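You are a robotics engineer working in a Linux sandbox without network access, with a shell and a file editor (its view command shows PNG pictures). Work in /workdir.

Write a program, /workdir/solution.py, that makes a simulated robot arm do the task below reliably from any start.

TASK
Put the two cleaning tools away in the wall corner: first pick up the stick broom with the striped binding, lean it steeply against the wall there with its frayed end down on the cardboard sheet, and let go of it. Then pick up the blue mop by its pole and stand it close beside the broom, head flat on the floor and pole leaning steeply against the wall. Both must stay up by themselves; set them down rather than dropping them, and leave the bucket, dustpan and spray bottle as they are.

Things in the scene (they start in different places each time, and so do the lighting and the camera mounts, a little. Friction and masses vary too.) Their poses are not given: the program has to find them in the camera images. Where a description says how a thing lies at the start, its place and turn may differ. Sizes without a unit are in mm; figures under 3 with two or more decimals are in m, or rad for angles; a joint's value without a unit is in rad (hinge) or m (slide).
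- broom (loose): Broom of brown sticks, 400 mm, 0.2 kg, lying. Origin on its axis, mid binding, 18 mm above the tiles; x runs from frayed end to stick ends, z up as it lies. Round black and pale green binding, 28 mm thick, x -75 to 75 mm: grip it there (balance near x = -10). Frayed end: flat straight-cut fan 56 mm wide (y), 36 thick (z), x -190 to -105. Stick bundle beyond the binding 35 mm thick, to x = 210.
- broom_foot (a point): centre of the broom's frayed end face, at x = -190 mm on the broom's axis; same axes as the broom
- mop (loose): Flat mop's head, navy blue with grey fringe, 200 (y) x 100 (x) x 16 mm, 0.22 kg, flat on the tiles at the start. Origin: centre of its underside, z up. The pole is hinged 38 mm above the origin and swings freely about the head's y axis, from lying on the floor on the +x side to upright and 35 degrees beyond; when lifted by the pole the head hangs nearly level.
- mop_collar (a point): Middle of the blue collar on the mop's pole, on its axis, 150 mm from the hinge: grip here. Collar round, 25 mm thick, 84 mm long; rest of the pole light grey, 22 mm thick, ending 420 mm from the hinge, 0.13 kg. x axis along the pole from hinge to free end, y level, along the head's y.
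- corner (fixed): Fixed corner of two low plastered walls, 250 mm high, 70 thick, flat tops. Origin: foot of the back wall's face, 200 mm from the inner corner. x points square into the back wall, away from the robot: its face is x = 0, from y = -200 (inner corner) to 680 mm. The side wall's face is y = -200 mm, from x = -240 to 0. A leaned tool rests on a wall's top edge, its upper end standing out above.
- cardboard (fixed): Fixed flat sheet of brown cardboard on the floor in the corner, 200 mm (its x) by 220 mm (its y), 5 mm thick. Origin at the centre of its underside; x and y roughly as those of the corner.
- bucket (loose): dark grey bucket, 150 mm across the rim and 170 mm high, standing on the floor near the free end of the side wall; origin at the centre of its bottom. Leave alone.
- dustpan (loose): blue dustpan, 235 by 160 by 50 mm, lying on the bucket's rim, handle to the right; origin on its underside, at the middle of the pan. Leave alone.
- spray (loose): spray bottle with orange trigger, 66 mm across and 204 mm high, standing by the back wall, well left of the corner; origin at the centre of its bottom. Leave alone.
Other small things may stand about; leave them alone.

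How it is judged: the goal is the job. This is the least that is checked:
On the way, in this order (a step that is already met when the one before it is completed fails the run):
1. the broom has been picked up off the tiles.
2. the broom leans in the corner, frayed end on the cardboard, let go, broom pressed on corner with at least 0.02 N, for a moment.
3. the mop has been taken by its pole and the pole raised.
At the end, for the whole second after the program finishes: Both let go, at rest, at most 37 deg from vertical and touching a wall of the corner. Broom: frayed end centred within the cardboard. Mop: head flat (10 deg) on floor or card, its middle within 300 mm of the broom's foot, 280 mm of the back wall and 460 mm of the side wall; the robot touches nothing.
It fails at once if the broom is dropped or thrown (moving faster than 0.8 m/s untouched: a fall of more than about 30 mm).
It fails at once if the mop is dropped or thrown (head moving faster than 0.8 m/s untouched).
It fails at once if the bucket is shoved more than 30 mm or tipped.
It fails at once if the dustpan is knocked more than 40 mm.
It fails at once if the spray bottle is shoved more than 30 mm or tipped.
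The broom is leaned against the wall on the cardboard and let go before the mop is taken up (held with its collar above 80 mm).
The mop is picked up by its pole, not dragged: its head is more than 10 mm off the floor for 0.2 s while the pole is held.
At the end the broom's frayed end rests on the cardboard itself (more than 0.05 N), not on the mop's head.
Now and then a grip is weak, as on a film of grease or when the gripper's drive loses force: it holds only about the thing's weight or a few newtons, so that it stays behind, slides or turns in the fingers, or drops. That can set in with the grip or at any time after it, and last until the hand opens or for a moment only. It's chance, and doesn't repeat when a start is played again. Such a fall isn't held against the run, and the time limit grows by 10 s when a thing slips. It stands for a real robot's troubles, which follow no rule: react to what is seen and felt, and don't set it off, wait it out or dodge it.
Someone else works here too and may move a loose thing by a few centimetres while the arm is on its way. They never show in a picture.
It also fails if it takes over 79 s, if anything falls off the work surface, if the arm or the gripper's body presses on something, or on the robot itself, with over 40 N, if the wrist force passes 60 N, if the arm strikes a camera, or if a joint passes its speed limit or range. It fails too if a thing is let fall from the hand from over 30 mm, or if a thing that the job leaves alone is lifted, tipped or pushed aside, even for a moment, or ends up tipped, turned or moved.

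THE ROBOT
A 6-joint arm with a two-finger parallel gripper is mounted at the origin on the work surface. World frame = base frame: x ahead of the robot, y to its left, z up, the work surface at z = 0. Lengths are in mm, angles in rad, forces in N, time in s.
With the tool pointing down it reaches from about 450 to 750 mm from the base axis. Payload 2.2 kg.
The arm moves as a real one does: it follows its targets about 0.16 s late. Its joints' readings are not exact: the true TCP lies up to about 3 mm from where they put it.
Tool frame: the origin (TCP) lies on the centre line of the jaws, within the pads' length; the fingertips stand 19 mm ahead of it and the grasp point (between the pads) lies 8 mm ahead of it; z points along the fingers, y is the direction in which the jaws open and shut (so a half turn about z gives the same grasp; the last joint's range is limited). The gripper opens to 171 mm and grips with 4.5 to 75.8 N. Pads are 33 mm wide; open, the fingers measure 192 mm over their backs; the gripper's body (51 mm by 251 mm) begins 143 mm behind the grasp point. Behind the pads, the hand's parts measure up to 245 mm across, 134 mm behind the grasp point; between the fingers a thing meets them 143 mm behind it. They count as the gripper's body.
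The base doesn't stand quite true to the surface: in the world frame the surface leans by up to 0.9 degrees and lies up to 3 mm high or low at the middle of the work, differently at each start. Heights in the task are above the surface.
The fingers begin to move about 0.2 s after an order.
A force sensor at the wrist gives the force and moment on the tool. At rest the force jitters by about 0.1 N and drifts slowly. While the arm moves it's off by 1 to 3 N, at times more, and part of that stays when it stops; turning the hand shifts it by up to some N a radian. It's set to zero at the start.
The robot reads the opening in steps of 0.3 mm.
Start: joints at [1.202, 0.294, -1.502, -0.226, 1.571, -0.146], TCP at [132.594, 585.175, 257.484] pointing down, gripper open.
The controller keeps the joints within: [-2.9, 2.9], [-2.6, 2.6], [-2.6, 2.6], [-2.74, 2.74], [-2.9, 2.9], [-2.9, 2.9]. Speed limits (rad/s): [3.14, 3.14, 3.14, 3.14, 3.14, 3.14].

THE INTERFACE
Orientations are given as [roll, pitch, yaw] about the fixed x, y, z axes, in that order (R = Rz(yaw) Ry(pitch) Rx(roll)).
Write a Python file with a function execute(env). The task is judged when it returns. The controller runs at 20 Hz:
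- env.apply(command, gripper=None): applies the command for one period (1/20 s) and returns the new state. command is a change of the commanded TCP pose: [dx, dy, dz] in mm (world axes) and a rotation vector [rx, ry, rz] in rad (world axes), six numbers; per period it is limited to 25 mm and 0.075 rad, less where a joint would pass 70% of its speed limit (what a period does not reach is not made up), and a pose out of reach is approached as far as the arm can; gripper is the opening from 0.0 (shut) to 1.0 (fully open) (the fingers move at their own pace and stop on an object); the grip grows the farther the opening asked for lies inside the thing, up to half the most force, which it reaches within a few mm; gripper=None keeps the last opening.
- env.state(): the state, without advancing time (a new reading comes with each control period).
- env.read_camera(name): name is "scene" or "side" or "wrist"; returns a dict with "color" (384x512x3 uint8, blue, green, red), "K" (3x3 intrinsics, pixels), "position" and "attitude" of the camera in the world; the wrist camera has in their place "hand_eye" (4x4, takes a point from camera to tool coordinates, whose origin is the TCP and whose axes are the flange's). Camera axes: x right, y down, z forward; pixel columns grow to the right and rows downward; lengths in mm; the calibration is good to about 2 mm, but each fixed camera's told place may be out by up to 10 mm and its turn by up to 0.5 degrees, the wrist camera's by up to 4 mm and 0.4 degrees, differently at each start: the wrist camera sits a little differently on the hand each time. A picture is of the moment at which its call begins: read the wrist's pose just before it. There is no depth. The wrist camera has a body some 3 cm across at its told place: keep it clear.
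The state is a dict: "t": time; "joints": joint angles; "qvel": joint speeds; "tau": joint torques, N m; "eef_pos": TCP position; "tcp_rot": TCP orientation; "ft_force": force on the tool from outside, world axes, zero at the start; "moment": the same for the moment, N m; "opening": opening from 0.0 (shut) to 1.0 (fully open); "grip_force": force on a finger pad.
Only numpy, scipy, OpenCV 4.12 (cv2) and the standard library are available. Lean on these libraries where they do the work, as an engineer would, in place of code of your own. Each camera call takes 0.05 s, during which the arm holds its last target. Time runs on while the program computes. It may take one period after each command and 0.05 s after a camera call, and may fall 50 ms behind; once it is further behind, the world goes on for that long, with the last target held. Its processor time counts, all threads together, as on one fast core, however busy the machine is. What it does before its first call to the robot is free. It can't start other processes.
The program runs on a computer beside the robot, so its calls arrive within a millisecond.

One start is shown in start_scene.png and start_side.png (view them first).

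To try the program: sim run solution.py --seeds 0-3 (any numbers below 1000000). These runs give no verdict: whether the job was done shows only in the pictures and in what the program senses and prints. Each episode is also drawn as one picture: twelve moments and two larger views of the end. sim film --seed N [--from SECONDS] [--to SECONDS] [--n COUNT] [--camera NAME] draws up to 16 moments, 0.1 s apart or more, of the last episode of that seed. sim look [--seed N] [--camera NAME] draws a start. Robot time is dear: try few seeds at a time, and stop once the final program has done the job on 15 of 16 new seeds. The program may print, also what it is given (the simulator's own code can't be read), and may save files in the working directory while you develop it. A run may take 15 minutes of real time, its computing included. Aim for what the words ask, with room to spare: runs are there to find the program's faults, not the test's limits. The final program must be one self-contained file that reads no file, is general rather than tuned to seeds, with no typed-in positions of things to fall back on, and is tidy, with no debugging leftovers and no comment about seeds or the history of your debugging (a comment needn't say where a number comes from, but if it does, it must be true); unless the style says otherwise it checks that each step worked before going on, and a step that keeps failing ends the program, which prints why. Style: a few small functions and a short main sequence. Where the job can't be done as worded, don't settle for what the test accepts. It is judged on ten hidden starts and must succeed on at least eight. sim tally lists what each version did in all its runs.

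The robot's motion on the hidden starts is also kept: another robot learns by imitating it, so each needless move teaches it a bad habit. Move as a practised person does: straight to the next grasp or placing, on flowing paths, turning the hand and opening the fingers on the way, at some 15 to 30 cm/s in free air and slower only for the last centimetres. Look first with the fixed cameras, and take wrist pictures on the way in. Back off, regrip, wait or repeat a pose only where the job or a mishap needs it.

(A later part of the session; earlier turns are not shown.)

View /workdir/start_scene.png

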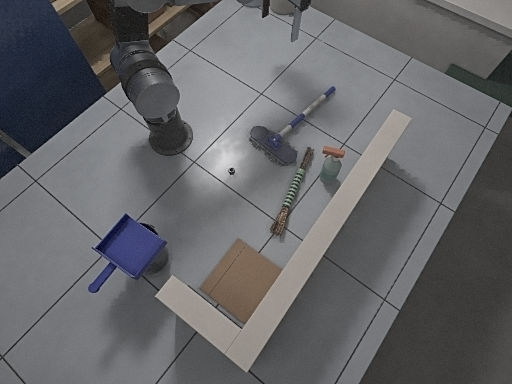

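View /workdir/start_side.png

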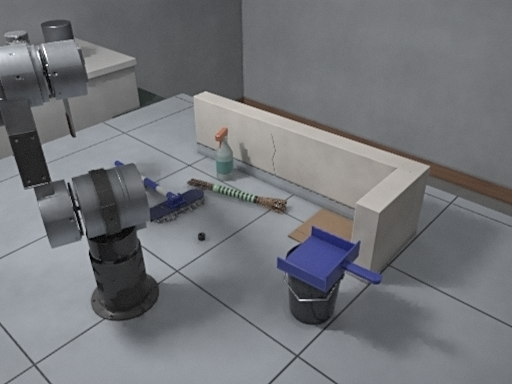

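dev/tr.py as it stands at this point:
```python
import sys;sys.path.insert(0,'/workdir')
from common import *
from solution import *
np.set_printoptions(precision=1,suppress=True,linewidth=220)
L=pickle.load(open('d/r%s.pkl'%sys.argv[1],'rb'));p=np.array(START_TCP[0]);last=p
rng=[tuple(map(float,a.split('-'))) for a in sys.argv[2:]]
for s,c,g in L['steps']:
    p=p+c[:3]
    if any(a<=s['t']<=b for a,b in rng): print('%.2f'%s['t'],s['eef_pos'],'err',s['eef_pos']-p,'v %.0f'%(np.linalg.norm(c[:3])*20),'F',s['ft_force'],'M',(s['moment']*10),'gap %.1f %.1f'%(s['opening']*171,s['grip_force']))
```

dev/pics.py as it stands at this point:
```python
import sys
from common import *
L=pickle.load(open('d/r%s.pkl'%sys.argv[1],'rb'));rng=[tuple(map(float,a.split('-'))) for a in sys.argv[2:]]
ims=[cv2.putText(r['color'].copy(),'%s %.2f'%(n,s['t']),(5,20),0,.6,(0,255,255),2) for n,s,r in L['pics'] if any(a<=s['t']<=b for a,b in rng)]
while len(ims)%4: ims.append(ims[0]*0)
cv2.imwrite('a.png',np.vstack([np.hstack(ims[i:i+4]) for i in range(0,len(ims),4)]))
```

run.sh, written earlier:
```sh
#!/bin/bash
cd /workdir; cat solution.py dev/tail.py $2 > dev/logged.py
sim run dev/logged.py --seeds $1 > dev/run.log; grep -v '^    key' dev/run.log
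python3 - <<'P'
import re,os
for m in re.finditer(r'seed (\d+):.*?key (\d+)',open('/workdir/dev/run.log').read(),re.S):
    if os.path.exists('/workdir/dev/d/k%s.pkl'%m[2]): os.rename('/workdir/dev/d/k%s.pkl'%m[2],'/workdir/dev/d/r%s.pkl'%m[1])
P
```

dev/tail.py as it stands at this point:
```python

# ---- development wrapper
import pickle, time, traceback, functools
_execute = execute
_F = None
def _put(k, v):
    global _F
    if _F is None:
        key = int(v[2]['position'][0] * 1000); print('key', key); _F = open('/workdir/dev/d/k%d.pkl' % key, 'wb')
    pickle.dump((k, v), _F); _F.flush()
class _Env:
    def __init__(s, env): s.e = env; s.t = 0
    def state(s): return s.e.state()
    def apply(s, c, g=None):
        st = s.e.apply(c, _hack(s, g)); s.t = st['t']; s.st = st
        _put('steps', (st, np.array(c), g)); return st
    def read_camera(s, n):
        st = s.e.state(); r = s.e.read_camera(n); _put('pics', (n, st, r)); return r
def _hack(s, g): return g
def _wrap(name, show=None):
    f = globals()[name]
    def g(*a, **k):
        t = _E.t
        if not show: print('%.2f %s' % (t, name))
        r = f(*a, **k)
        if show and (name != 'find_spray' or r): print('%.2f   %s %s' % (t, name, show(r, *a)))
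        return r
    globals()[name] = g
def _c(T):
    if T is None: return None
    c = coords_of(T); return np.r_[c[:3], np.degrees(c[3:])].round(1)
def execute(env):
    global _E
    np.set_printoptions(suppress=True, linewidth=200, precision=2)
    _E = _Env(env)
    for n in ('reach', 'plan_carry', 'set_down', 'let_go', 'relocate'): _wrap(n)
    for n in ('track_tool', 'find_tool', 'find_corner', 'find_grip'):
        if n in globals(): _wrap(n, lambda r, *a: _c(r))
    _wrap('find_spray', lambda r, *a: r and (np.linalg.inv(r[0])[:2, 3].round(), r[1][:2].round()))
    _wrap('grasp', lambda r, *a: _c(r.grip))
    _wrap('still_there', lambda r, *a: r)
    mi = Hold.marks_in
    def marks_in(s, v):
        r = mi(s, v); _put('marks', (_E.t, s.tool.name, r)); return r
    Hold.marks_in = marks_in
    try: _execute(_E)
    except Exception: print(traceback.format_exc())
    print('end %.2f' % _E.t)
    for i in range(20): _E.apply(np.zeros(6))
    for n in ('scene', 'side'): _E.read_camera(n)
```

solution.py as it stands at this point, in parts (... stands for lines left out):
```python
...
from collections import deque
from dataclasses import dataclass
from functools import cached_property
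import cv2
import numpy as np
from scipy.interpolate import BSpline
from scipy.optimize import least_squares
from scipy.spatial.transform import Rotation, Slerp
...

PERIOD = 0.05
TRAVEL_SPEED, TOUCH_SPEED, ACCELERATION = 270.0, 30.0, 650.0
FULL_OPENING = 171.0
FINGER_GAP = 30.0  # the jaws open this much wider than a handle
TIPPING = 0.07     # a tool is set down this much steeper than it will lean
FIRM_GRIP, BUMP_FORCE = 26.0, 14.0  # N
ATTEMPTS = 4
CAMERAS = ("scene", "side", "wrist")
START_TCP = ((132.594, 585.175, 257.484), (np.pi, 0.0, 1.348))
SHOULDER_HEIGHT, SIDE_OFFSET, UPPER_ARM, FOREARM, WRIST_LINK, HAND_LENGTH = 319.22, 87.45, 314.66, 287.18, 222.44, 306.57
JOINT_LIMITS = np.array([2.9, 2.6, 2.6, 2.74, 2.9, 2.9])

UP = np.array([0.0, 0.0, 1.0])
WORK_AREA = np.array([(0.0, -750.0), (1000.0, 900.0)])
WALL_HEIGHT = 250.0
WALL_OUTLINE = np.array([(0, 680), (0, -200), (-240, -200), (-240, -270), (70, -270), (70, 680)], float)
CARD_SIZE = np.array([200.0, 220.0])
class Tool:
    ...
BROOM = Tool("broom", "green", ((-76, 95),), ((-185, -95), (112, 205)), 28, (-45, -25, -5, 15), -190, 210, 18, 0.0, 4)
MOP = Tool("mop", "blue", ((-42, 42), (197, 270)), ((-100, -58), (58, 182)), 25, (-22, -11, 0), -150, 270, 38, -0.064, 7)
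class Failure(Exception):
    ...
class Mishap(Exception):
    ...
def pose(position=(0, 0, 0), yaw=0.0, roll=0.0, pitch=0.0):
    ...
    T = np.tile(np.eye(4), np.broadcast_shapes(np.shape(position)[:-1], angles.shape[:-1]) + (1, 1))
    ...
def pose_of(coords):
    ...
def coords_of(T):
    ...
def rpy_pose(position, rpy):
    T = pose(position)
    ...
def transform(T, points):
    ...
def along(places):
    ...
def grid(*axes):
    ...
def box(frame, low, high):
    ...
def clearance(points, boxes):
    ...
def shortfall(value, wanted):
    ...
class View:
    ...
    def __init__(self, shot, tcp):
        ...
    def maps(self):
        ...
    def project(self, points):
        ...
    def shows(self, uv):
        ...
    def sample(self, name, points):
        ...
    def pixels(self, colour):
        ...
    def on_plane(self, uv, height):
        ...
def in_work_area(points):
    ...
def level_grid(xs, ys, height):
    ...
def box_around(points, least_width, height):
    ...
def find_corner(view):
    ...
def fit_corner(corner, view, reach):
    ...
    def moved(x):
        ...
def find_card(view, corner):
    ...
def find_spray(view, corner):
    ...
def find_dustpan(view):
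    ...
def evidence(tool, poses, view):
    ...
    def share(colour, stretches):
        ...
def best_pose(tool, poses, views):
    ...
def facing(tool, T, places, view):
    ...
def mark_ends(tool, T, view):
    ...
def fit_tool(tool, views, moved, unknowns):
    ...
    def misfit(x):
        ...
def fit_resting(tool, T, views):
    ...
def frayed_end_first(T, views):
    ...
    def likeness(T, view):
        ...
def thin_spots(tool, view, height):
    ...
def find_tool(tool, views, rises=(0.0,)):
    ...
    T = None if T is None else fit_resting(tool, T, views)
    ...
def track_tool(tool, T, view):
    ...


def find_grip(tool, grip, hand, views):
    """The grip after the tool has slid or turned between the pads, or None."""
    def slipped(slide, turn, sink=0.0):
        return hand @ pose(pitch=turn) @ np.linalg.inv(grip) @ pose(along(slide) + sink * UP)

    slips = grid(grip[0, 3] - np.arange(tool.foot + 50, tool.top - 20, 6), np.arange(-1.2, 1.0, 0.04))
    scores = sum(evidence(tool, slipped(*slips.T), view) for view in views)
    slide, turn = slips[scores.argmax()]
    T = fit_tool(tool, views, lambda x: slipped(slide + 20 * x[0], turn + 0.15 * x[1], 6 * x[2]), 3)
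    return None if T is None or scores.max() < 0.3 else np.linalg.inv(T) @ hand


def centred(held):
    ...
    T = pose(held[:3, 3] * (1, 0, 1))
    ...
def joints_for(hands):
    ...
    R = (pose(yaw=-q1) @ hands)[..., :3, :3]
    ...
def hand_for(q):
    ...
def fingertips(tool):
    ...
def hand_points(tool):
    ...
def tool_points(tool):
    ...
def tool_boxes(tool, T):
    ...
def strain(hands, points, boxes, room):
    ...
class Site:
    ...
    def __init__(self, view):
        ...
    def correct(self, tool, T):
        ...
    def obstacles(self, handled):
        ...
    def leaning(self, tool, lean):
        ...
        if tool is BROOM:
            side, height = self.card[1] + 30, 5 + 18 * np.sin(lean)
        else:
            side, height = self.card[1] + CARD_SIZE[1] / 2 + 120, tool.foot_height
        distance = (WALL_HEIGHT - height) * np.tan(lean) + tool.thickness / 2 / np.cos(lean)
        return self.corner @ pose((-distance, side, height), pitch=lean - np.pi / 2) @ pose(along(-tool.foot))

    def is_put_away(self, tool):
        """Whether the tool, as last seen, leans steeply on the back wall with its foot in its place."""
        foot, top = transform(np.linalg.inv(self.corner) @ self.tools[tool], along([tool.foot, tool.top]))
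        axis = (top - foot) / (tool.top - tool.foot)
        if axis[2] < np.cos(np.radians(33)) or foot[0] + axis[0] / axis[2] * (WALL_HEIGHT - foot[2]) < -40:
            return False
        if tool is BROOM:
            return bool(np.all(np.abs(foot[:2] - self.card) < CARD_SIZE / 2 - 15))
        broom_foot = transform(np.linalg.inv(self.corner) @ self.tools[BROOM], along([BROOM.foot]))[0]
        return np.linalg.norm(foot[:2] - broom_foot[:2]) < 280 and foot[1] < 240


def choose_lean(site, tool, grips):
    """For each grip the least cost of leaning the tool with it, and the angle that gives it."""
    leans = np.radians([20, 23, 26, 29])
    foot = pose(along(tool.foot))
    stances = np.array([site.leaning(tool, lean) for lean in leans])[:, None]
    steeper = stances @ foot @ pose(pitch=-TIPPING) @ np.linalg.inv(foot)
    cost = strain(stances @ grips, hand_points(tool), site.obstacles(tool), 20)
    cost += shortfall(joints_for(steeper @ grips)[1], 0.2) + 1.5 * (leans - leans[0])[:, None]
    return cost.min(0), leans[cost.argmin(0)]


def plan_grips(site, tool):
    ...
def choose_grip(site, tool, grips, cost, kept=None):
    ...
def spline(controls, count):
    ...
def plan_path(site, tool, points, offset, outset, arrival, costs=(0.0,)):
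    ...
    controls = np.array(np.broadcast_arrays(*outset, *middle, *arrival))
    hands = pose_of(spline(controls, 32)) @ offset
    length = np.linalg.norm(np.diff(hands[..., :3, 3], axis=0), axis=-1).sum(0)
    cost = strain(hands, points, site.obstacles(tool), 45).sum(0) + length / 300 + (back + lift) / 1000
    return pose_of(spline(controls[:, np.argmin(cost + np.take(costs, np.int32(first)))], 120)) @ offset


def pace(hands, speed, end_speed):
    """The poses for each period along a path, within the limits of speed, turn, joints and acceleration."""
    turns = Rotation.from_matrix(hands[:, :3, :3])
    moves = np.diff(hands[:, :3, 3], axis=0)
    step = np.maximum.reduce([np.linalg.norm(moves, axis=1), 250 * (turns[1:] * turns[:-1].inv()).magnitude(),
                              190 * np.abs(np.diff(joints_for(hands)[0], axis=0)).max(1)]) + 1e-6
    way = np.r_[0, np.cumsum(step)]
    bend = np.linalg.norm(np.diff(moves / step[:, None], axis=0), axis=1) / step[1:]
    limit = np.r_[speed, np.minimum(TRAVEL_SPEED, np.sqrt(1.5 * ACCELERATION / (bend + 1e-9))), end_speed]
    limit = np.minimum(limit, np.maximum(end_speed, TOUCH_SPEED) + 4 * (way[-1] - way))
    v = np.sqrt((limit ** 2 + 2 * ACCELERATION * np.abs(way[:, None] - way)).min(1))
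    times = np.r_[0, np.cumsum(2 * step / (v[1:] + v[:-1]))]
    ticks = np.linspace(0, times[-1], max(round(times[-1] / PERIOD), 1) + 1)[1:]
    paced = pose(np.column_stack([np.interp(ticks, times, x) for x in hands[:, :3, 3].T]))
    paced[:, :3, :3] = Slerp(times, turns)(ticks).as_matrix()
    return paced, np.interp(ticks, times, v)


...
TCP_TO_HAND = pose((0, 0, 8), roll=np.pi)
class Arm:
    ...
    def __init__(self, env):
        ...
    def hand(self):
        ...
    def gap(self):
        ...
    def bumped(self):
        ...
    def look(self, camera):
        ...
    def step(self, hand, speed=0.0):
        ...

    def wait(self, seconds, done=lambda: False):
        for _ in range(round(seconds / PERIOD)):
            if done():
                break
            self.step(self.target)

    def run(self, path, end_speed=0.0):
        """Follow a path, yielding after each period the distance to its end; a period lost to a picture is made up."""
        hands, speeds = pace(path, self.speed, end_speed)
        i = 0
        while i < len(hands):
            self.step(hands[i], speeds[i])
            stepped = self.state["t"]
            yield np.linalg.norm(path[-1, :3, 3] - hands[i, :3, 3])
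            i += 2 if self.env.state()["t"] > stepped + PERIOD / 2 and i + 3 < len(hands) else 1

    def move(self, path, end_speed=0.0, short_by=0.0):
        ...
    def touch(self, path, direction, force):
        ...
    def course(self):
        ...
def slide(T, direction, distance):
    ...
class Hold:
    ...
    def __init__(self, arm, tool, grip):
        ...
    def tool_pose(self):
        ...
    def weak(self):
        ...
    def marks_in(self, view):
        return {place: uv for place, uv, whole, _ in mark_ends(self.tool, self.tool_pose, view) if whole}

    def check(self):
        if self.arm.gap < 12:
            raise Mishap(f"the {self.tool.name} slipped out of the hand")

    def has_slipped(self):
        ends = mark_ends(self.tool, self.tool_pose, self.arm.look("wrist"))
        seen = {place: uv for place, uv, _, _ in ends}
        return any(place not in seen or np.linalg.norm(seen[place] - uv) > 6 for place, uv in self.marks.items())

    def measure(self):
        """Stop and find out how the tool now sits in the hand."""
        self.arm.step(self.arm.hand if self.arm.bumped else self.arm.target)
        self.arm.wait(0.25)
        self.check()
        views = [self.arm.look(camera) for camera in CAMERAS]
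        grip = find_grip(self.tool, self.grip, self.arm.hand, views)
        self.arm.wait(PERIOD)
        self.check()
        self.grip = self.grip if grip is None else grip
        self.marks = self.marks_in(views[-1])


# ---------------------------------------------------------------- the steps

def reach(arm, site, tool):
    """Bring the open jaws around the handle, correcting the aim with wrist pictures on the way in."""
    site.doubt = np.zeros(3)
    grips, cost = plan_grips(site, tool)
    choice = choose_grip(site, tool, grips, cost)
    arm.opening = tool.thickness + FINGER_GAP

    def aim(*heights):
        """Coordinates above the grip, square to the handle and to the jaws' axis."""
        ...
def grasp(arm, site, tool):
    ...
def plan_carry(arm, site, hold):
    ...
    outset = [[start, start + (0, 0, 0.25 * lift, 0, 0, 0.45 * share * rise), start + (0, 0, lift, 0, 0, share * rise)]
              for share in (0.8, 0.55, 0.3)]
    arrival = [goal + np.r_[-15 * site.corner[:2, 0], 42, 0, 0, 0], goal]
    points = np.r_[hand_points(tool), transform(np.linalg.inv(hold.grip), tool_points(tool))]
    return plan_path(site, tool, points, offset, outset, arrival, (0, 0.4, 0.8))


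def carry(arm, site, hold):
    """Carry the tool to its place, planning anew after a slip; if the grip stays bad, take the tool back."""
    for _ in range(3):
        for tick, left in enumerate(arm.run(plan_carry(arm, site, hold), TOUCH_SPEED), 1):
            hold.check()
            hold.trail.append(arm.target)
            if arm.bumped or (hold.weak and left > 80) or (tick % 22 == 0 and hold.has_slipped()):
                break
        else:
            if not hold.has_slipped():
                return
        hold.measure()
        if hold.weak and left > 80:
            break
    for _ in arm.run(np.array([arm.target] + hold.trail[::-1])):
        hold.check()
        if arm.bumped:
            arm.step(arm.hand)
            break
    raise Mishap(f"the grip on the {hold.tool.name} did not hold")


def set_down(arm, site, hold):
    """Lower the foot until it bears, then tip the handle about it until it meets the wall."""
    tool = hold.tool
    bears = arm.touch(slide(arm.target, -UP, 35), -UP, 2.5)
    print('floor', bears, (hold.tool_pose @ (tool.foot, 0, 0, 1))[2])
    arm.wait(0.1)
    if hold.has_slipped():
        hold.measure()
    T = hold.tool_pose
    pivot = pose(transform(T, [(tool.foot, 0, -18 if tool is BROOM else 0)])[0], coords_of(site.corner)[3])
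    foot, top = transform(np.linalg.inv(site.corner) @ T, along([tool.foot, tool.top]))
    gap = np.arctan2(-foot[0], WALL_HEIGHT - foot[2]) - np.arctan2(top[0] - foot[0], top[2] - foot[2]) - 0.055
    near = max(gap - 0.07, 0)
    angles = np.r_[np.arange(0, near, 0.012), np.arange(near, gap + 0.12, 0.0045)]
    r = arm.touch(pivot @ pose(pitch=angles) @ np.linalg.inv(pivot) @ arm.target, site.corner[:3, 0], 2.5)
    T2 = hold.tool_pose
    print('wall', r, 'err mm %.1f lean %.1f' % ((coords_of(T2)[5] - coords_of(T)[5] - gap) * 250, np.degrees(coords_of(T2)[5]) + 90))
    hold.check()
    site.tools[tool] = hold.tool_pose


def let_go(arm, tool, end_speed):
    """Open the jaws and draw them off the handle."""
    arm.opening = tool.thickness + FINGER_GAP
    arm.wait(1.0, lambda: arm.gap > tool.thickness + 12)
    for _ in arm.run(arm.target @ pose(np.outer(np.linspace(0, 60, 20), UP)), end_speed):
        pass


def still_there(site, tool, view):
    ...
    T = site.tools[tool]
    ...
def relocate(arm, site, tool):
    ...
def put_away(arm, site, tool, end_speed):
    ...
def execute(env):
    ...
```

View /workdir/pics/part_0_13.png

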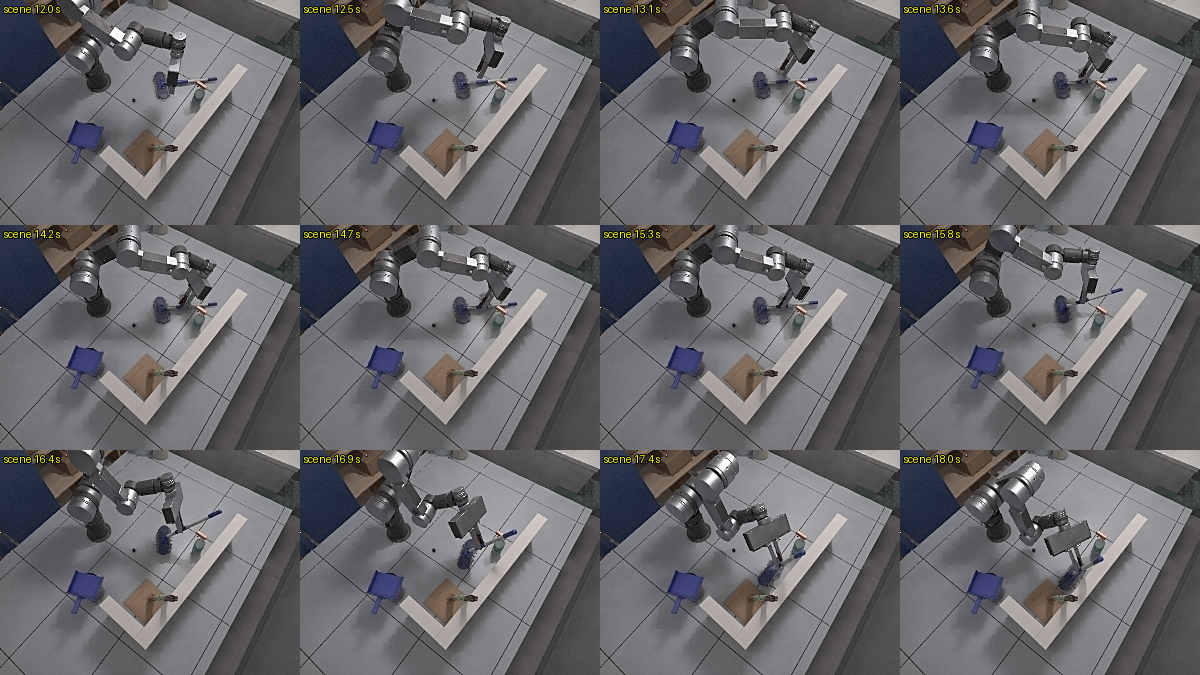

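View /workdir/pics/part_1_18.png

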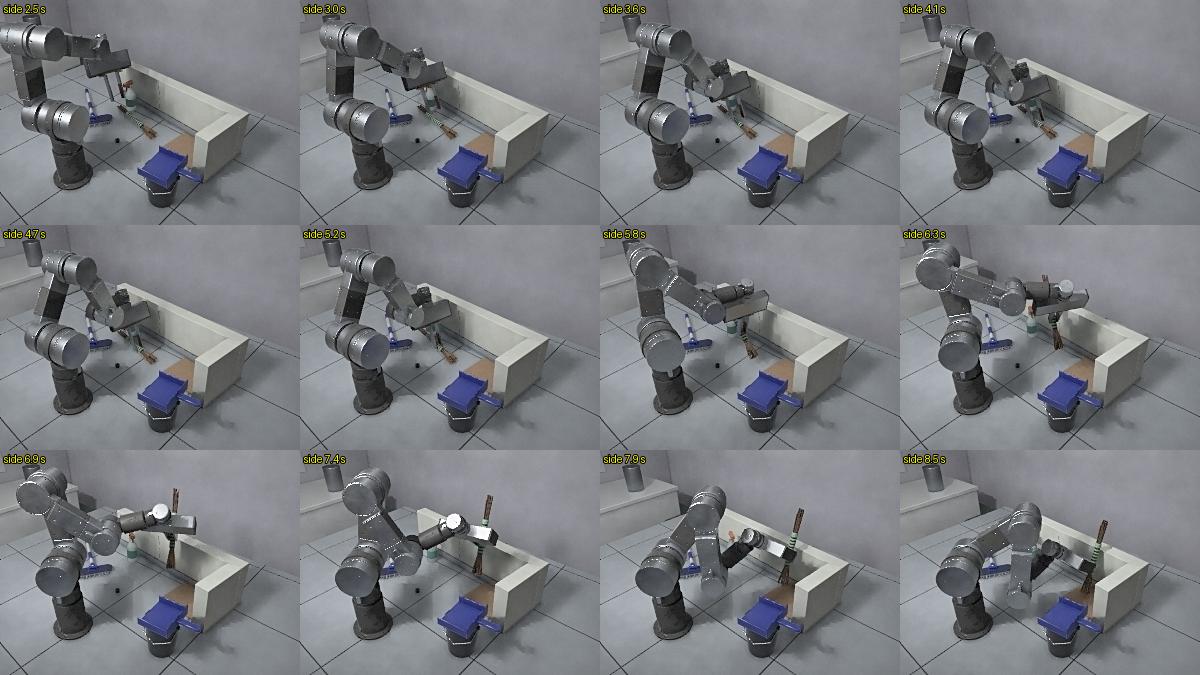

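```bash
cd /workdir; python3 - <<'E'
s=open('solution.py').read()
def sub(a,b,new):
    global s
    i=s.index(a); j=s.index(b,i) if b else len(s)
    s=s[:i]+new+s[j:]
def rep(a,b):
    global s
    assert a in s,a
    s=s.replace(a,b)
rep('[20, 23, 26, 29]','[20, 23, 26]')
sub('    def is_put_away','def choose_lean','''    def wall_gap(self, tool, T):
        """Angle through which a standing tool has to tip to meet the back wall's top edge."""
        foot, top = transform(np.linalg.inv(self.corner) @ T, along([tool.foot, tool.top]))
        rise = WALL_HEIGHT - tool.foot_height
        return (np.arctan2(-foot[0], rise) - tool.thickness / 2 / np.hypot(foot[0], rise)
                - np.arctan2(top[0] - foot[0], top[2] - foot[2]))

    def is_put_away(self, tool):
        """Whether the tool, as last seen, leans steeply on the back wall with its foot in its place."""
        T = self.tools[tool]
        if T[2, 0] < np.cos(np.radians(34)) or self.wall_gap(tool, T) > 0.14:
            return False
        feet = {t: transform(np.linalg.inv(self.corner) @ P, along([t.foot]))[0, :2] for t, P in self.tools.items()}
        if tool is BROOM:
            return np.all(np.abs(feet[BROOM] - self.card) < CARD_SIZE / 2 - 15)
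        return np.linalg.norm(feet[MOP] - feet[BROOM]) < 280 and feet[MOP][1] < 240


''')
sub('def set_down','def let_go','''def set_down(arm, site, hold):
    """Lower the foot until it bears, then tip the handle about it until it meets the wall."""
    tool, into_wall = hold.tool, site.corner[:3, 0]
    bears = arm.touch(slide(arm.target, -UP, 35), -UP, 2.5)
    arm.wait(0.1)
    if hold.has_slipped():
        hold.measure()
    elif not bears:
        print(f"the {tool.name}'s foot was not felt to bear")
    edge = transform(hold.tool_pose, [(tool.foot, 0, -18 if tool is BROOM else 0)])[0]
    pivot, gap = pose(edge, coords_of(site.corner)[3]), site.wall_gap(tool, hold.tool_pose)
    near = max(gap - TIPPING, 0)
    angles = np.r_[np.arange(0, near, 0.012), np.arange(near, gap + 0.12, 0.0045)]
    if arm.touch(pivot @ pose(pitch=angles) @ np.linalg.inv(pivot) @ arm.target, into_wall, 2.5):
        surprise = np.clip(-WALL_HEIGHT * site.wall_gap(tool, hold.tool_pose), -12, 12)
        site.corner = pose(surprise * into_wall) @ site.corner
    hold.check()
    site.tools[tool] = hold.tool_pose


''')
open('solution.py','w').write(s)
t=open('dev/tail.py').read()
t=t.replace("    mi = Hold","""    sd = set_down
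    def sd2(arm, site, hold):
        c = site.corner; sd(arm, site, hold); T = hold.tool_pose
        print('   foot', (np.linalg.inv(site.corner) @ T @ (hold.tool.foot, 0, 0, 1))[:3].round(), 'lean %.1f wall %.1f' % (np.degrees(np.arccos(T[2, 0])), (site.corner - c)[0, 3]), 'NO WALL' * (c is site.corner))
    globals()['set_down'] = sd2
    mi = Hold""")
t=t.replace("s.t = st['t']; s.st = st","st = _fake(s, st); s.t = st['t']; s.st = st").replace("def state(s): return s.e.state()","def state(s): return _fake(s, s.e.state())").replace("def _hack(s, g): return g","def _hack(s, g): return g\ndef _fake(s, st): return st")
open('dev/tail.py','w').write(t)
base='''
_H = dict(n=0, t0=None, on=False, gap=0)
def _hack(s, g):
    H = _H; H['on'] = False
    if g is None or not hasattr(s, 'st'): return g
    if g > 0: H['t0'] = None; return g
    if H['t0'] is None and s.st['grip_force'] > 30: H.update(t0=s.t, n=H['n'] + 1, gap=s.st['opening'])
    if H['t0'] is not None and H['n'] in PLAN:
        a, b, d, fake = PLAN[H['n']]
        if a < s.t - H['t0'] < b: H['on'] = fake; return H['gap'] + d / 171
    return g
def _fake(s, st):
    return dict(st, grip_force=38.0) if _H['on'] or (_H['t0'] and _H['n'] in PLAN and PLAN[_H['n']][3] and st['opening'] > .1) else st
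'''
open('dev/h1.py','w').write(base+"PLAN = {1: (1.2, 99, 0.0, False), 3: (0.3, 99, 0.0, True)}\n")
open('dev/h2.py','w').write(base+"PLAN = {1: (0.9, 1.3, 0.6, True), 2: (1.5, 99, 0.0, False)}\n")
E
cd dev; ./run.sh 7 dev/h1.py
```

```text
seed 7: ran (23.13 s, 0.08 s of it while the program computed)
  peaks (forces smoothed over 0.04 s; joint_speed as a share of its limit): {'wrist_N': 7.72, 'joint_speed': 0.45}
  printed:
    0.00   find_corner [675.9 -97.5   0.   -4.8   0.    0. ]
    0.00   find_spray (array([630., 372.]), array([36., 34.]))
    0.00   find_tool [471.2 -13.4  18.   58.4   0.    0. ]
    0.00   find_tool [438.7 365.9  28.4  81.    0.    3.7]
    0.00 reach
    2.78   track_tool [477.8 -24.9  18.   60.5   0.    0. ]
    3.23   track_tool [477.2 -23.3  18.   58.5   0.    0. ]
    0.00   grasp [-4.9 -0.   6.4  0.   0.  30. ]
    4.88 plan_carry
    7.48 set_down
       foot [-108.  -35.   12.] lean 22.0 wall 7.1 
    9.63 let_go
    10.43   still_there True
    10.43 reach
    12.53   track_tool [446.1 349.1  28.4  80.8   0.    3.7]
    13.03   track_tool [447.7 347.   28.4  80.4  -0.    3.7]
    10.43   grasp [-10.9   1.1   4.5   0.  -13.8  30. ]
    14.63 plan_carry
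    17.38 set_down
       foot [-99. 166.  39.] lean 21.9 wall 9.2 
    19.53 let_go
    20.63   still_there True
    20.63   still_there True
    both tools lean in the corner
    end 20.63
seed 7 drawn, picture: /workdir/pics/film_34_7.png
1 run
```

```bash
cd /workdir/dev; python3 tr.py 7 4.7-7.4 14.5-16.5 | awk 'NR%3==0' | sed 's/err.*F/F/'; python3 - <<'E'
import pickle
L=pickle.load(open('d/r7.pkl','rb'));print([(round(s['t'],1),round(g*171,1)) for s,c,g in L['steps'][::8] if g is not None])
E
```

```text
4.83 [476.7 -24.1  31.1] F [ 0.1 -0.1  0.8] M [ 6.7 -4.5  0.1] gap 31.8 0.0
5.03 [476.1 -23.8  31.5] F [ 0.3  0.1 -2.7] M [ 9.8 -6.3 -0. ] gap 27.4 37.9
5.18 [476.4 -23.9  36.8] F [ 1.1 -0.2 -3.6] M [10.  -6.6  0.1] gap 27.4 37.9
5.33 [474.9 -25.3  51.6] F [-0.2  0.5 -4. ] M [ 9.3 -5.8  0. ] gap 27.4 37.9
5.48 [472.4 -30.4  80.2] F [ 0.4  0.6 -3.5] M [ 6.6 -4.1 -0. ] gap 27.4 37.9
5.63 [469.4 -40.4 117. ] F [-0.1  0.4 -3.1] M [ 3.2 -1.9 -0. ] gap 27.4 37.9
5.78 [468.2 -53.9 153.9] F [-2.1 -0.6 -0.8] M [0.  0.9 0. ] gap 27.4 37.9
5.93 [475.  -69.7 185.3] F [-2.1 -2.  -2.8] M [-3.2  3.3  0.3] gap 27.4 37.9
6.13 [497.5 -88.8 209.5] F [-0.7 -1.9 -1.2] M [-6.3  4.6 -0.3] gap 27.4 37.9
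6.28 [ 520.4 -100.1  221.2] F [-0.7 -1.   0.1] M [-5.2  5.8 -0.1] gap 27.4 37.9
6.43 [ 542.5 -111.8  228.3] F [ 1.1 -0.1 -1.7] M [-5.3  8.7 -0.3] gap 27.4 37.9
6.58 [ 559.1 -120.1  234.7] F [-0.1 -0.6 -1.9] M [-4.4 10.6 -0.2] gap 27.7 14.3
6.73 [ 571.1 -125.7  239.9] F [-1.3 -1.7 -1.9] M [-3.6 12.2 -0.2] gap 27.7 10.9
6.88 [ 580.7 -128.7  243.4] F [-0.1 -1.1 -2.1] M [-2.2 13.6 -0. ] gap 27.7 10.9
7.03 [ 589.6 -129.7  243. ] F [-1.5  0.5 -1.1] M [-0.9 14.5  0.2] gap 27.7 10.9
7.18 [ 597.  -128.7  234.8] F [-0.2 -0.3 -2. ] M [ 0.6 15.7  0.4] gap 27.7 10.9
7.38 [ 605.1 -127.9  222. ] F [ 0.1  0.7 -1.5] M [ 1.1 14.8  0.4] gap 27.7 10.9
14.63 [444.5 341.2  40.1] F [ 0.8 -0.7 -0.1] M [8.1 0.4 0.3] gap 24.4 37.9
14.83 [444.4 341.1  40.3] F [0.9 1.6 0.4] M [ 8.3 -0.8  2.5] gap 24.4 37.9
14.98 [443.2 340.4  44.7] F [ 0.4 -0.2 -2. ] M [10.3 -0.9  2.1] gap 24.4 37.9
15.13 [442.  339.9  58.1] F [ 0.3  1.  -4.2] M [16.4  3.2  0. ] gap 24.4 37.9
15.28 [442.6 335.7  84.2] F [ 1.1 -0.3 -3. ] M [12.5  3.2  0.3] gap 24.4 37.9
15.43 [444.5 327.  115.2] F [-0.1  2.1 -3. ] M [8.3 4.3 0.1] gap 24.4 37.9
15.58 [450.  312.7 145.7] F [-1.7 -0.6 -4.4] M [4.1 5.4 0.1] gap 24.4 37.8
15.73 [463.9 292.8 171.7] F [ 0.7 -1.5 -4. ] M [0.3 6.  0.2] gap 24.4 37.8
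15.93 [488.8 264.4 190.8] F [-2.7  1.5 -3.9] M [-0.2  9.3  0.9] gap 24.4 37.8
16.08 [514.7 238.6 201.5] F [ 0.2 -1.2 -2.1] M [-3.   6.9 -0.2] gap 24.4 37.8
16.23 [537.9 211.7 207.3] F [ 0.2 -1.3 -5.2] M [-2.4  9.7  0. ] gap 24.4 37.8
16.38 [557.8 186.  213. ] F [ 0.3 -0.4 -3.6] M [-2.3 11.1 -0.1] gap 24.4 37.8
[(0.2, 58.0), (0.6, 58.0), (1.0, 58.0), (1.4, 58.0), (1.8, 58.0), (2.2, 58.0), (2.6, 58.0), (3.0, 58.0), (3.5, 58.0), (3.9, 58.0), (4.3, 58.0), (4.7, 0.0), (5.1, 0.0), (5.5, 0.0), (5.9, 0.0), (6.4, 0.0), (6.8, 0.0), (7.2, 0.0), (7.7, 0.0), (8.1, 0.0), (8.5, 0.0), (8.9, 0.0), (9.3, 0.0), (9.7, 58.0), (10.1, 58.0), (10.6, 55.0), (11.0, 55.0), (11.4, 55.0), (11.8, 55.0), (12.2, 55.0), (12.6, 55.0), (13.0, 55.0), (13.5, 55.0), (13.9, 55.0), (14.3, 0.0), (14.7, 0.0), (15.1, 0.0), (15.5, 0.0), (16.0, 0.0), (16.4, 0.0), (16.8, 0.0), (17.2, 0.0), (17.7, 0.0), (18.1, 0.0), (18.5, 0.0), (18.9, 0.0), (19.3, 0.0), (19.7, 55.0), (20.1, 55.0), (20.5, 55.0)]
```

```bash
cd /workdir/dev; sed -i 's/^PLAN.*/PLAN = {1: (0.5, 99, 0.0, False), 3: (0.1, 99, 0.4, True)}/' h1.py; ./run.sh 7 h1.py 2>&1 >/dev/null | head -1; ./run.sh 7 dev/h1.py | tail -n +7; python3 tr.py 7 5.5-9.5 | awk 'NR%4==0' | sed 's/err.*v /v /'
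```

```text
cat: h1.py: No such file or directory
    0.00   find_tool [438.7 365.9  28.4  81.    0.    3.7]
    0.00 reach
    2.83   track_tool [477.8 -24.8  18.   60.3   0.    0. ]
    3.28   track_tool [477.1 -23.5  18.   58.5   0.    0. ]
    0.00   grasp [-4.8  0.   6.4  0.  -0.  30. ]
    4.93 plan_carry
    6.23   find_grip [-10.2   0.    5.3   0.   -0.   33.6]
    the grip on the broom did not hold
    7.78 let_go
    8.88 relocate
    9.28   find_tool [476.2 -22.4  18.   58.1   0.    0. ]
    9.28 reach
    10.05   track_tool [476.8 -22.9  18.   58.3   0.    0. ]
    10.45   track_tool [477.  -22.5  18.   58.3   0.    0. ]
    9.28   grasp [-5.1  0.   3.1  0.  -0.  25. ]
    11.95 plan_carry
    14.60 set_down
       foot [-108.  -34.   13.] lean 21.9 wall 7.3 
    16.75 let_go
    17.55   still_there True
    17.55 reach
    19.90   track_tool [446.3 348.9  28.4  80.8   0.    3.7]
    20.35   track_tool [447.8 346.7  28.4  81.    0.    3.7]
    17.55   grasp [-10.9   1.1   4.4   0.  -13.8  30. ]
    21.95 plan_carry
    23.45   find_grip [212.5   1.1   4.5   0.  -13.8  -9.4]
    23.65 plan_carry
    25.10   find_grip [ -8.7   1.1   4.3   0.  -13.8  43.3]
    25.30 plan_carry
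    27.60   find_grip [-10.    1.1   1.4   0.  -13.8  47.1]
    the grip on the mop did not hold
    31.10 let_go
    32.20 relocate
    32.60   find_tool [448.1 378.6  28.4 105.3   0.    3.7]
    32.60 reach
    35.43   track_tool [448.9 374.3  28.4 104.9   0.    3.7]
    35.78   track_tool [449.4 373.4  28.4 103.2   0.    3.7]
    32.60   grasp [-11.   -0.   -3.4  -0.   -0.   30. ]
    37.43 plan_carry
    40.68 set_down
       foot [-101.  166.   40.] lean 22.3 wall 10.4 
    42.83 let_go
    43.93   still_there True
    43.93   still_there True
    both tools lean in the corner
    end 43.93
seed 7 drawn, picture: /workdir/pics/film_36_7.png
1 run
5.68 [469.3 -40.5 117.1] v 262 F [ 0.6 -0.8 -3.5] M [ 3.3 -1.9 -0. ] gap 27.4 37.9
5.88 [469.2 -59.3 165.5] v 221 F [-1.  -0.3 -0.5] M [-1.1  1.7  0.1] gap 27.4 37.9
6.08 [480.3 -78.5 197.1] v 0 F [ 0.1 -2.7 -0.6] M [-5.3  2.3 -0.3] gap 27.7 10.9
6.43 [484.3 -79.4 201.7] v 0 F [-0.1 -0.1 -1.8] M [-4.3  3.5  0. ] gap 27.7 10.9
6.63 [483.  -78.7 200.1] v 51 F [ 0.8 -0.6 -0.8] M [-4.5  3.1 -0.2] gap 27.7 10.9
6.83 [475.4 -71.7 189.5] v 218 F [-0.6 -2.  -1.9] M [-4.1  2.9 -0.1] gap 27.7 10.9
7.03 [469.4 -54.8 157.4] v 261 F [-2.   0.5 -0.1] M [-0.9  0.7  0.1] gap 27.7 10.9
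7.23 [470.1 -37.3 108.8] v 211 F [-0.9  0.  -0.6] M [ 3.6 -2.4 -0. ] gap 27.7 10.9
7.43 [473.3 -26.8  66.1] v 97 F [-0.   0.  -3.4] M [ 7.7 -4.9 -0.1] gap 27.7 10.9
7.63 [475.2 -23.4  42.6] v 43 F [ 0.9  0.9 -3.1] M [ 8.8 -5.6 -0.1] gap 27.7 10.9
7.83 [476.2 -23.5  33.4] v 0 F [ 0.3  0.4 -2.8] M [ 9.  -5.5 -0.2] gap 27.7 10.9
8.03 [477.5 -24.5  32.9] v 0 F [ 0.  -0.3 -0.1] M [ 7.  -4.3 -0. ] gap 30.5 0.0
8.23 [477.3 -24.6  32.8] v 37 F [ 0.2 -0.5 -0.5] M [ 6.8 -4.2 -0.1] gap 53.5 0.0
8.43 [478.  -20.5  39.5] v 167 F [-1.  -0.1 -1.3] M [ 7.1 -4.3 -0. ] gap 57.9 0.0
8.63 [487.1  -9.6  63. ] v 75 F [1.  0.1 0.7] M [ 6.9 -4.4  0.1] gap 57.9 0.0
8.83 [491.4  -2.1  78. ] v 22 F [0.2 0.5 0.3] M [ 7.  -4.4 -0.1] gap 57.9 0.0
9.03 [492.2   0.5  82.9] v 0 F [0.  0.4 0.3] M [ 7.1 -4.3 -0.1] gap 57.9 0.0
9.23 [492.2   0.9  83.6] v 0 F [-0.1  0.3 -0.3] M [ 7.1 -4.3  0. ] gap 57.9 0.0
```

```bash
cd /workdir; sim film --seed 7 --from 22 --to 32.5 --n 16 --camera side; cd dev; python3 pics.py 7 21.9-27.8
```

View /workdir/pics/part_2_7.png

View /workdir/dev/a.png

```text
picture: /workdir/pics/part_2_7.png
```

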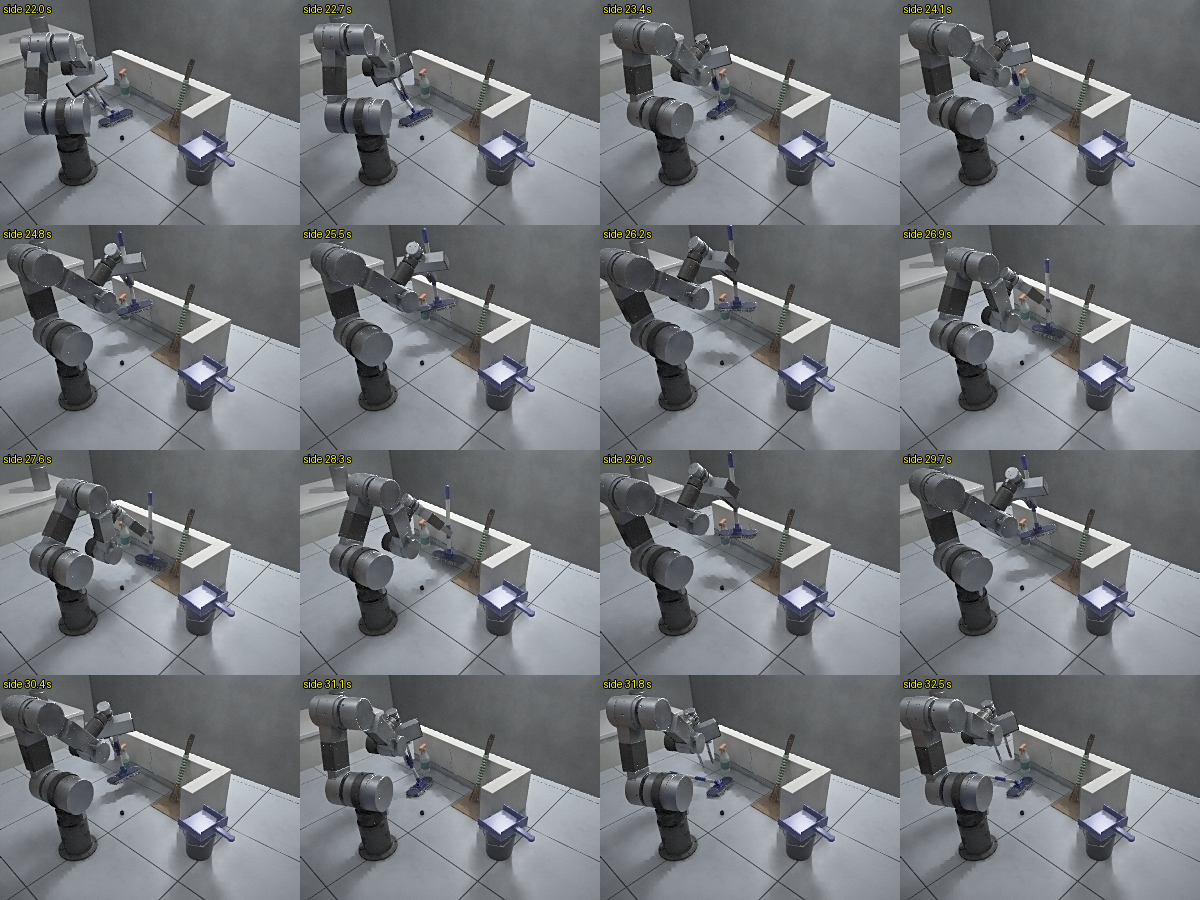

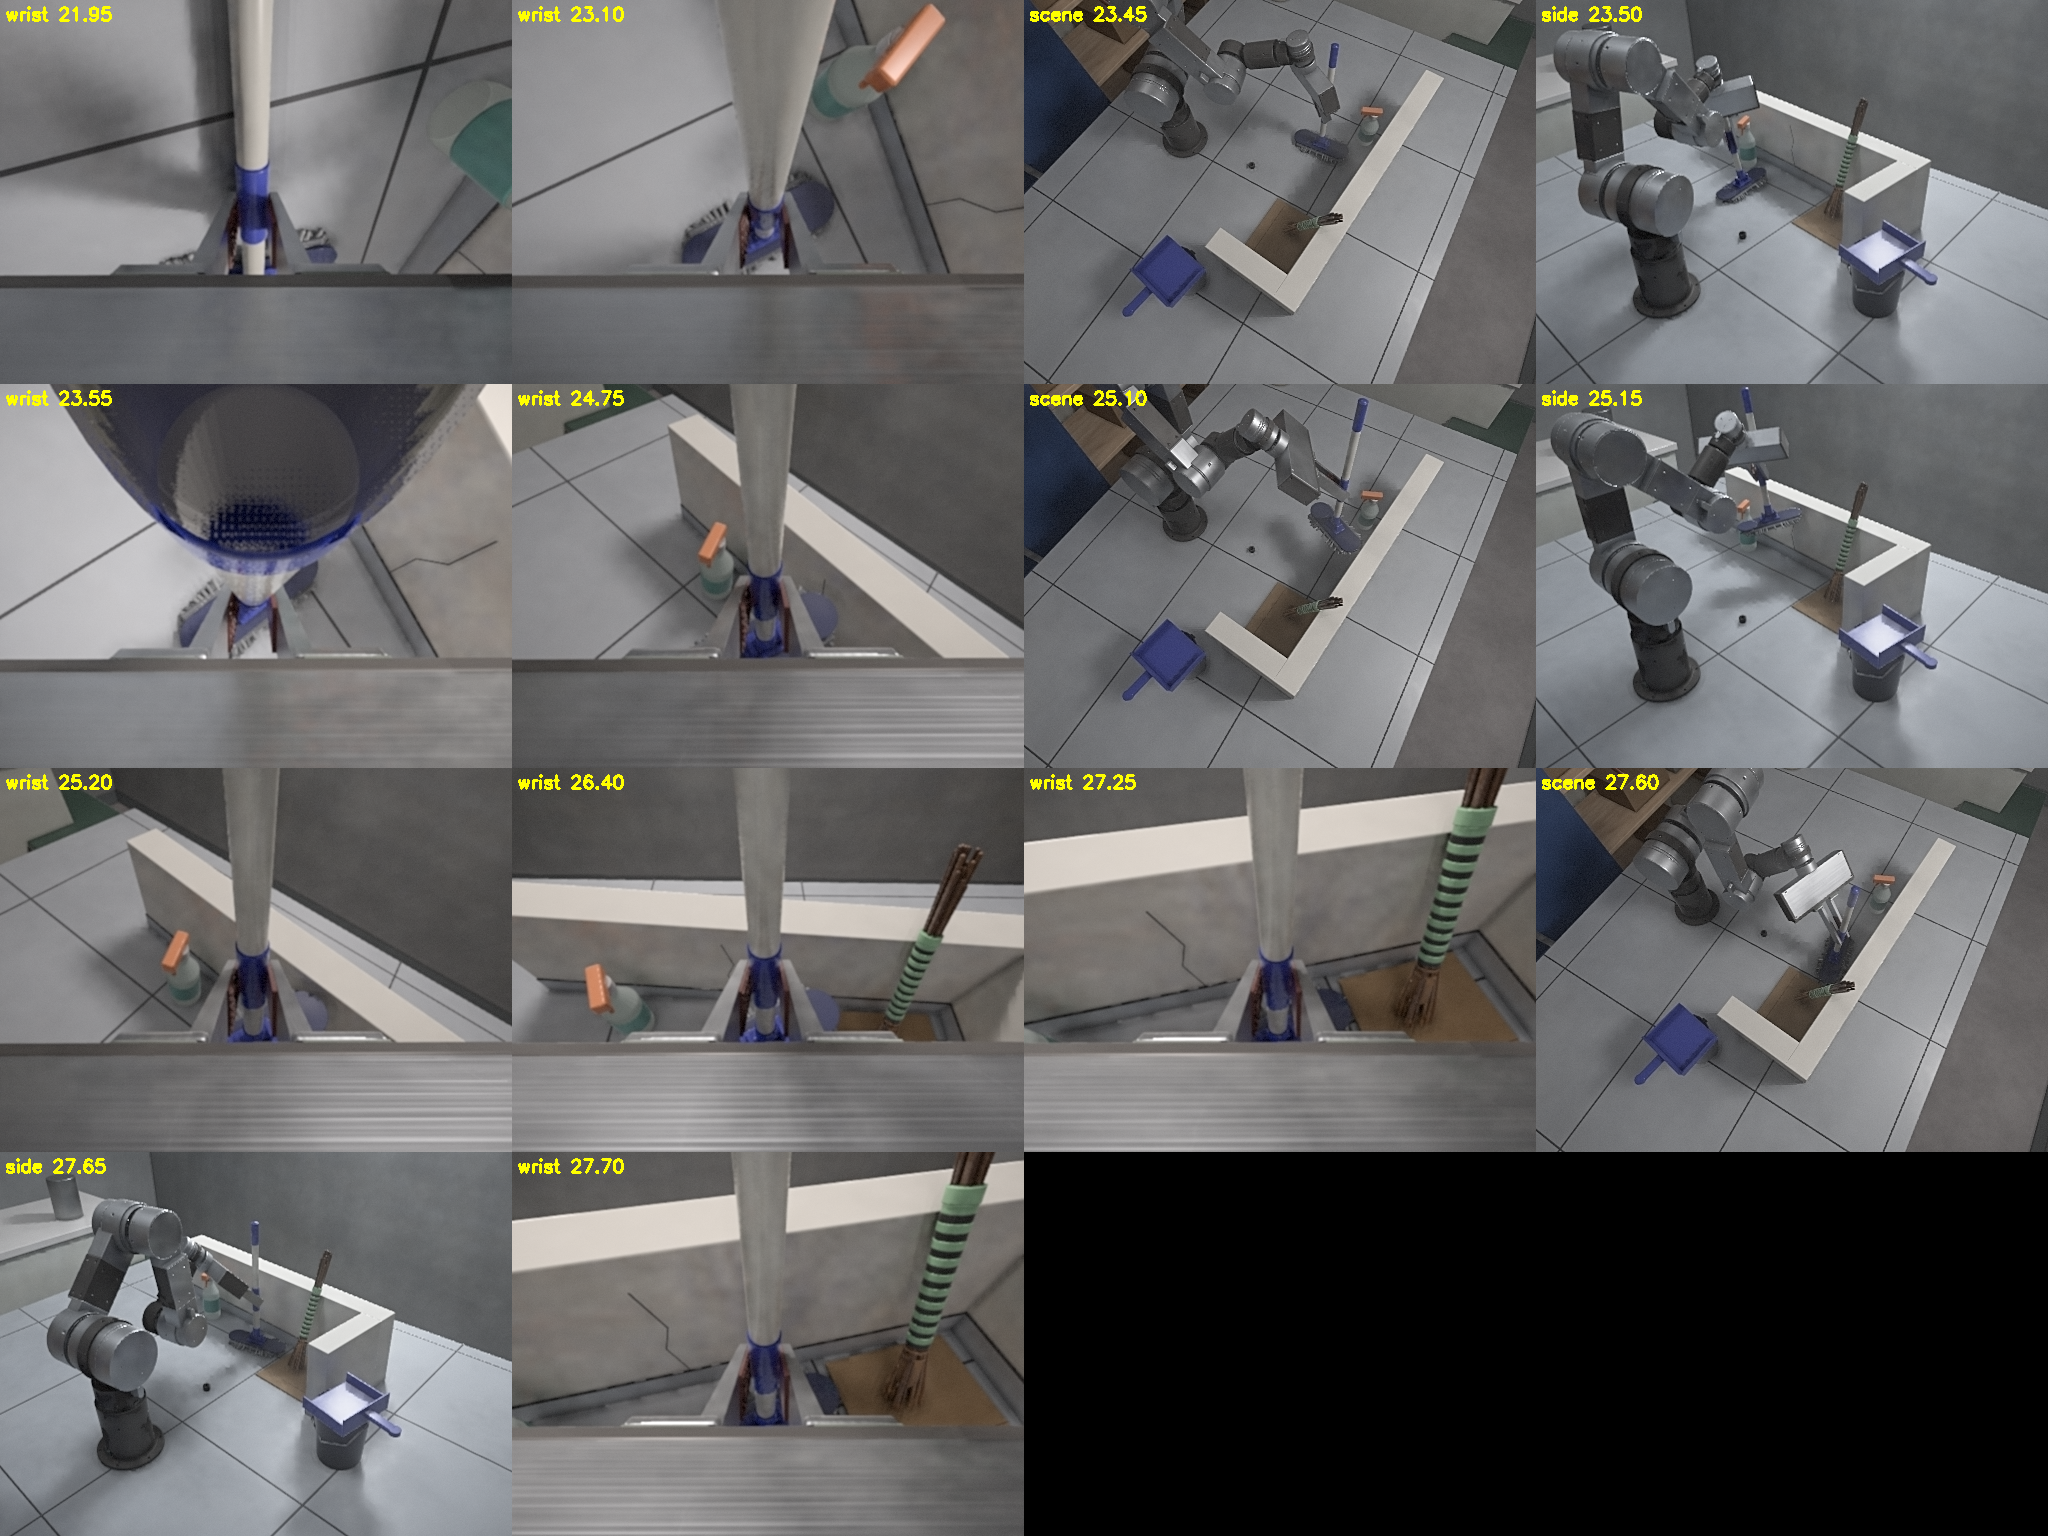

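```bash
cd /workdir; python3 - <<'E'
s=open('solution.py').read()
def sub(a,b,new):
    global s
    i=s.index(a); j=s.index(b,i) if b else len(s)
    s=s[:i]+new+s[j:]
def rep(a,b):
    global s
    assert a in s,a
    s=s.replace(a,b)
sub('    slips = grid(grip','    T = fit_tool(tool, views, lambda x: slipped','''    slips = grid(np.arange(-120, 61, 5), np.arange(-1.0, 0.8, 0.04))
    scores = sum(evidence(tool, slipped(*slips.T), view) for view in views) - np.abs(slips) @ (0.001, 0.1)
    slide, turn = slips[scores.argmax()]
''')
sub('    def has_slipped(self)','# ---------------------------------------------------------------- the steps','''    def has_slipped(self):
        ends = mark_ends(self.tool, self.tool_pose, self.arm.look("wrist"))
        seen = {place: uv for place, uv, _, _ in ends}
        return any(place not in seen or np.linalg.norm(seen[place] - uv) > 6 for place, uv in self.marks.items())

    def measure(self):
        """Stop and find out how the tool now sits in the hand; say whether it can be placed like that."""
        self.arm.step(self.arm.hand if self.arm.bumped else self.arm.target)
        self.arm.wait(0.25)
        self.check()
        if not self.has_slipped():
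            return True
        views = [self.arm.look(camera) for camera in CAMERAS]
        grip = find_grip(self.tool, self.grip, self.arm.hand, views)
        self.arm.wait(PERIOD)
        self.check()
        if grip is None or not 0 < coords_of(grip)[5] < 1.05:  # beyond that the handle nears the camera
            return False
        self.grip = grip
        self.marks = self.marks_in(views[-1])
        return True


''')
sub('def carry(','def set_down','''def carry(arm, site, hold):
    """Carry the tool to its place, planning anew after a slip; if the grip stays bad, take the tool back."""
    for slips in range(3):
        for tick, left in enumerate(arm.run(plan_carry(arm, site, hold), TOUCH_SPEED)):
            hold.check()
            hold.trail.append(arm.target)
            if arm.bumped or (left > NEARLY_THERE and (hold.weak or (tick % 20 == 13 and hold.has_slipped()))):
                break
        else:
            if slips or not hold.has_slipped():
                return
        if not hold.measure() or (left > NEARLY_THERE and (slips or hold.weak)):
            break
    take_back(arm, hold)
    raise Mishap(f"the grip on the {hold.tool.name} did not hold")


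def take_back(arm, hold):
    """Lay the tool down again by the way it came."""
    for _ in arm.run(np.array([arm.target] + hold.trail[::-1]), top_speed=160):
        hold.check()
        if arm.bumped:
            arm.step(arm.hand)
            break


''')
rep('def pace(hands, speed, end_speed):','def pace(hands, speed, end_speed, top_speed):')
rep('np.minimum(TRAVEL_SPEED, np.sqrt','np.minimum(top_speed, np.sqrt')
rep('def run(self, path, end_speed=0.0):','def run(self, path, end_speed=0.0, top_speed=TRAVEL_SPEED):')
rep('pace(path, self.speed, end_speed)','pace(path, self.speed, end_speed, top_speed)')
rep('ATTEMPTS = 4\n','NEARLY_THERE = 80.0  # this near its place, a weakly held tool is set down rather than taken back\nATTEMPTS = 4\n')
open('solution.py','w').write(s)
open('dev/h3.py','w').write('''
_lean = Site.leaning; _done = set(); _lg = let_go
def _leaning(self, tool, lean):
    T = _lean(self, tool, lean)
    return T if tool.name in _done else pose(self.corner[:3, 1] * (170 if tool is BROOM else 105)) @ T
Site.leaning = _leaning
def let_go(arm, tool, v): _done.add(tool.name); _lg(arm, tool, v)
''')
E
cd dev; ./run.sh 11 dev/h3.py | tail -n +1
```

```text
seed 11: ran (40.48 s, 2.17 s of it while the program computed)
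  peaks (forces smoothed over 0.04 s; joint_speed as a share of its limit): {'wrist_N': 7.96, 'joint_speed': 0.5}
  printed:
    0.00   find_corner [711.7 -82.1   0.   -2.    0.    0. ]
    0.00   find_spray (array([641., 361.]), array([34., 34.]))
    0.00   find_tool [483.4   1.1  18.   71.5   0.    0. ]
    0.00   find_tool [431.  463.   28.4  94.8   0.    3.7]
    0.00 reach
    2.78   track_tool [494.    3.6  18.   72.4   0.    0. ]
    3.23   track_tool [492.1   4.2  18.   71.    0.    0. ]
    0.00   grasp [-4.9  0.   4.   0.  -0.  30. ]
    4.88 plan_carry
    7.88 set_down
       foot [-103.  122.    5.] lean 20.8 wall 2.6 
    10.08 let_go
    10.88   still_there True
    the broom did not stay as it was set
    10.88 relocate
    11.33   find_tool [674.8  39.6 199.2  -4.7   0.  -72.5]
    11.33 reach
    12.31   track_tool [672.1  40.3 201.2  -2.7   0.  -74.6]
    12.91   track_tool [662.5  40.5 204.5  -3.1   0.  -79. ]
    11.33   grasp [-45.1  -0.   -3.9   0.   -0.   30. ]
    14.51 plan_carry
    16.06 set_down
       foot [-89. -47.  29.] lean 16.1 wall -12.0 
    17.01 let_go
    17.86   still_there True
    17.86 reach
    20.46   track_tool [440.8 477.7  28.4  94.7   0.    3.7]
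    20.86   track_tool [441.3 480.7  28.4  94.5   0.    3.7]
    17.86   grasp [-10.9   0.   -3.7   0.    0.   30. ]
    22.51 plan_carry
    25.71 set_down
       foot [-102.  257.   40.] lean 24.0 wall 12.0 
    28.26 let_go
    29.36   still_there True
    the mop did not stay as it was set
    29.36 relocate
    29.81   find_tool [680.8 174.9 175.3   0.    0.  -66.2]
    29.81 reach
    31.32   track_tool [682.9 174.6 175.7  -3.5   0.  -66.7]
    31.88   track_tool [681.2 174.7 176.7  -2.6   0.  -67.6]
    29.81   grasp [-22.    0.   -3.8   0.    0.   25. ]
    33.38 plan_carry
    34.92 set_down
       foot [-93. 152.  39.] lean 20.7 wall 3.5 
    36.88 let_go
    37.98   still_there True
    37.98   still_there True
    both tools lean in the corner
    end 37.98
seed 11 drawn, picture: /workdir/pics/film_37_11.png
1 run
```

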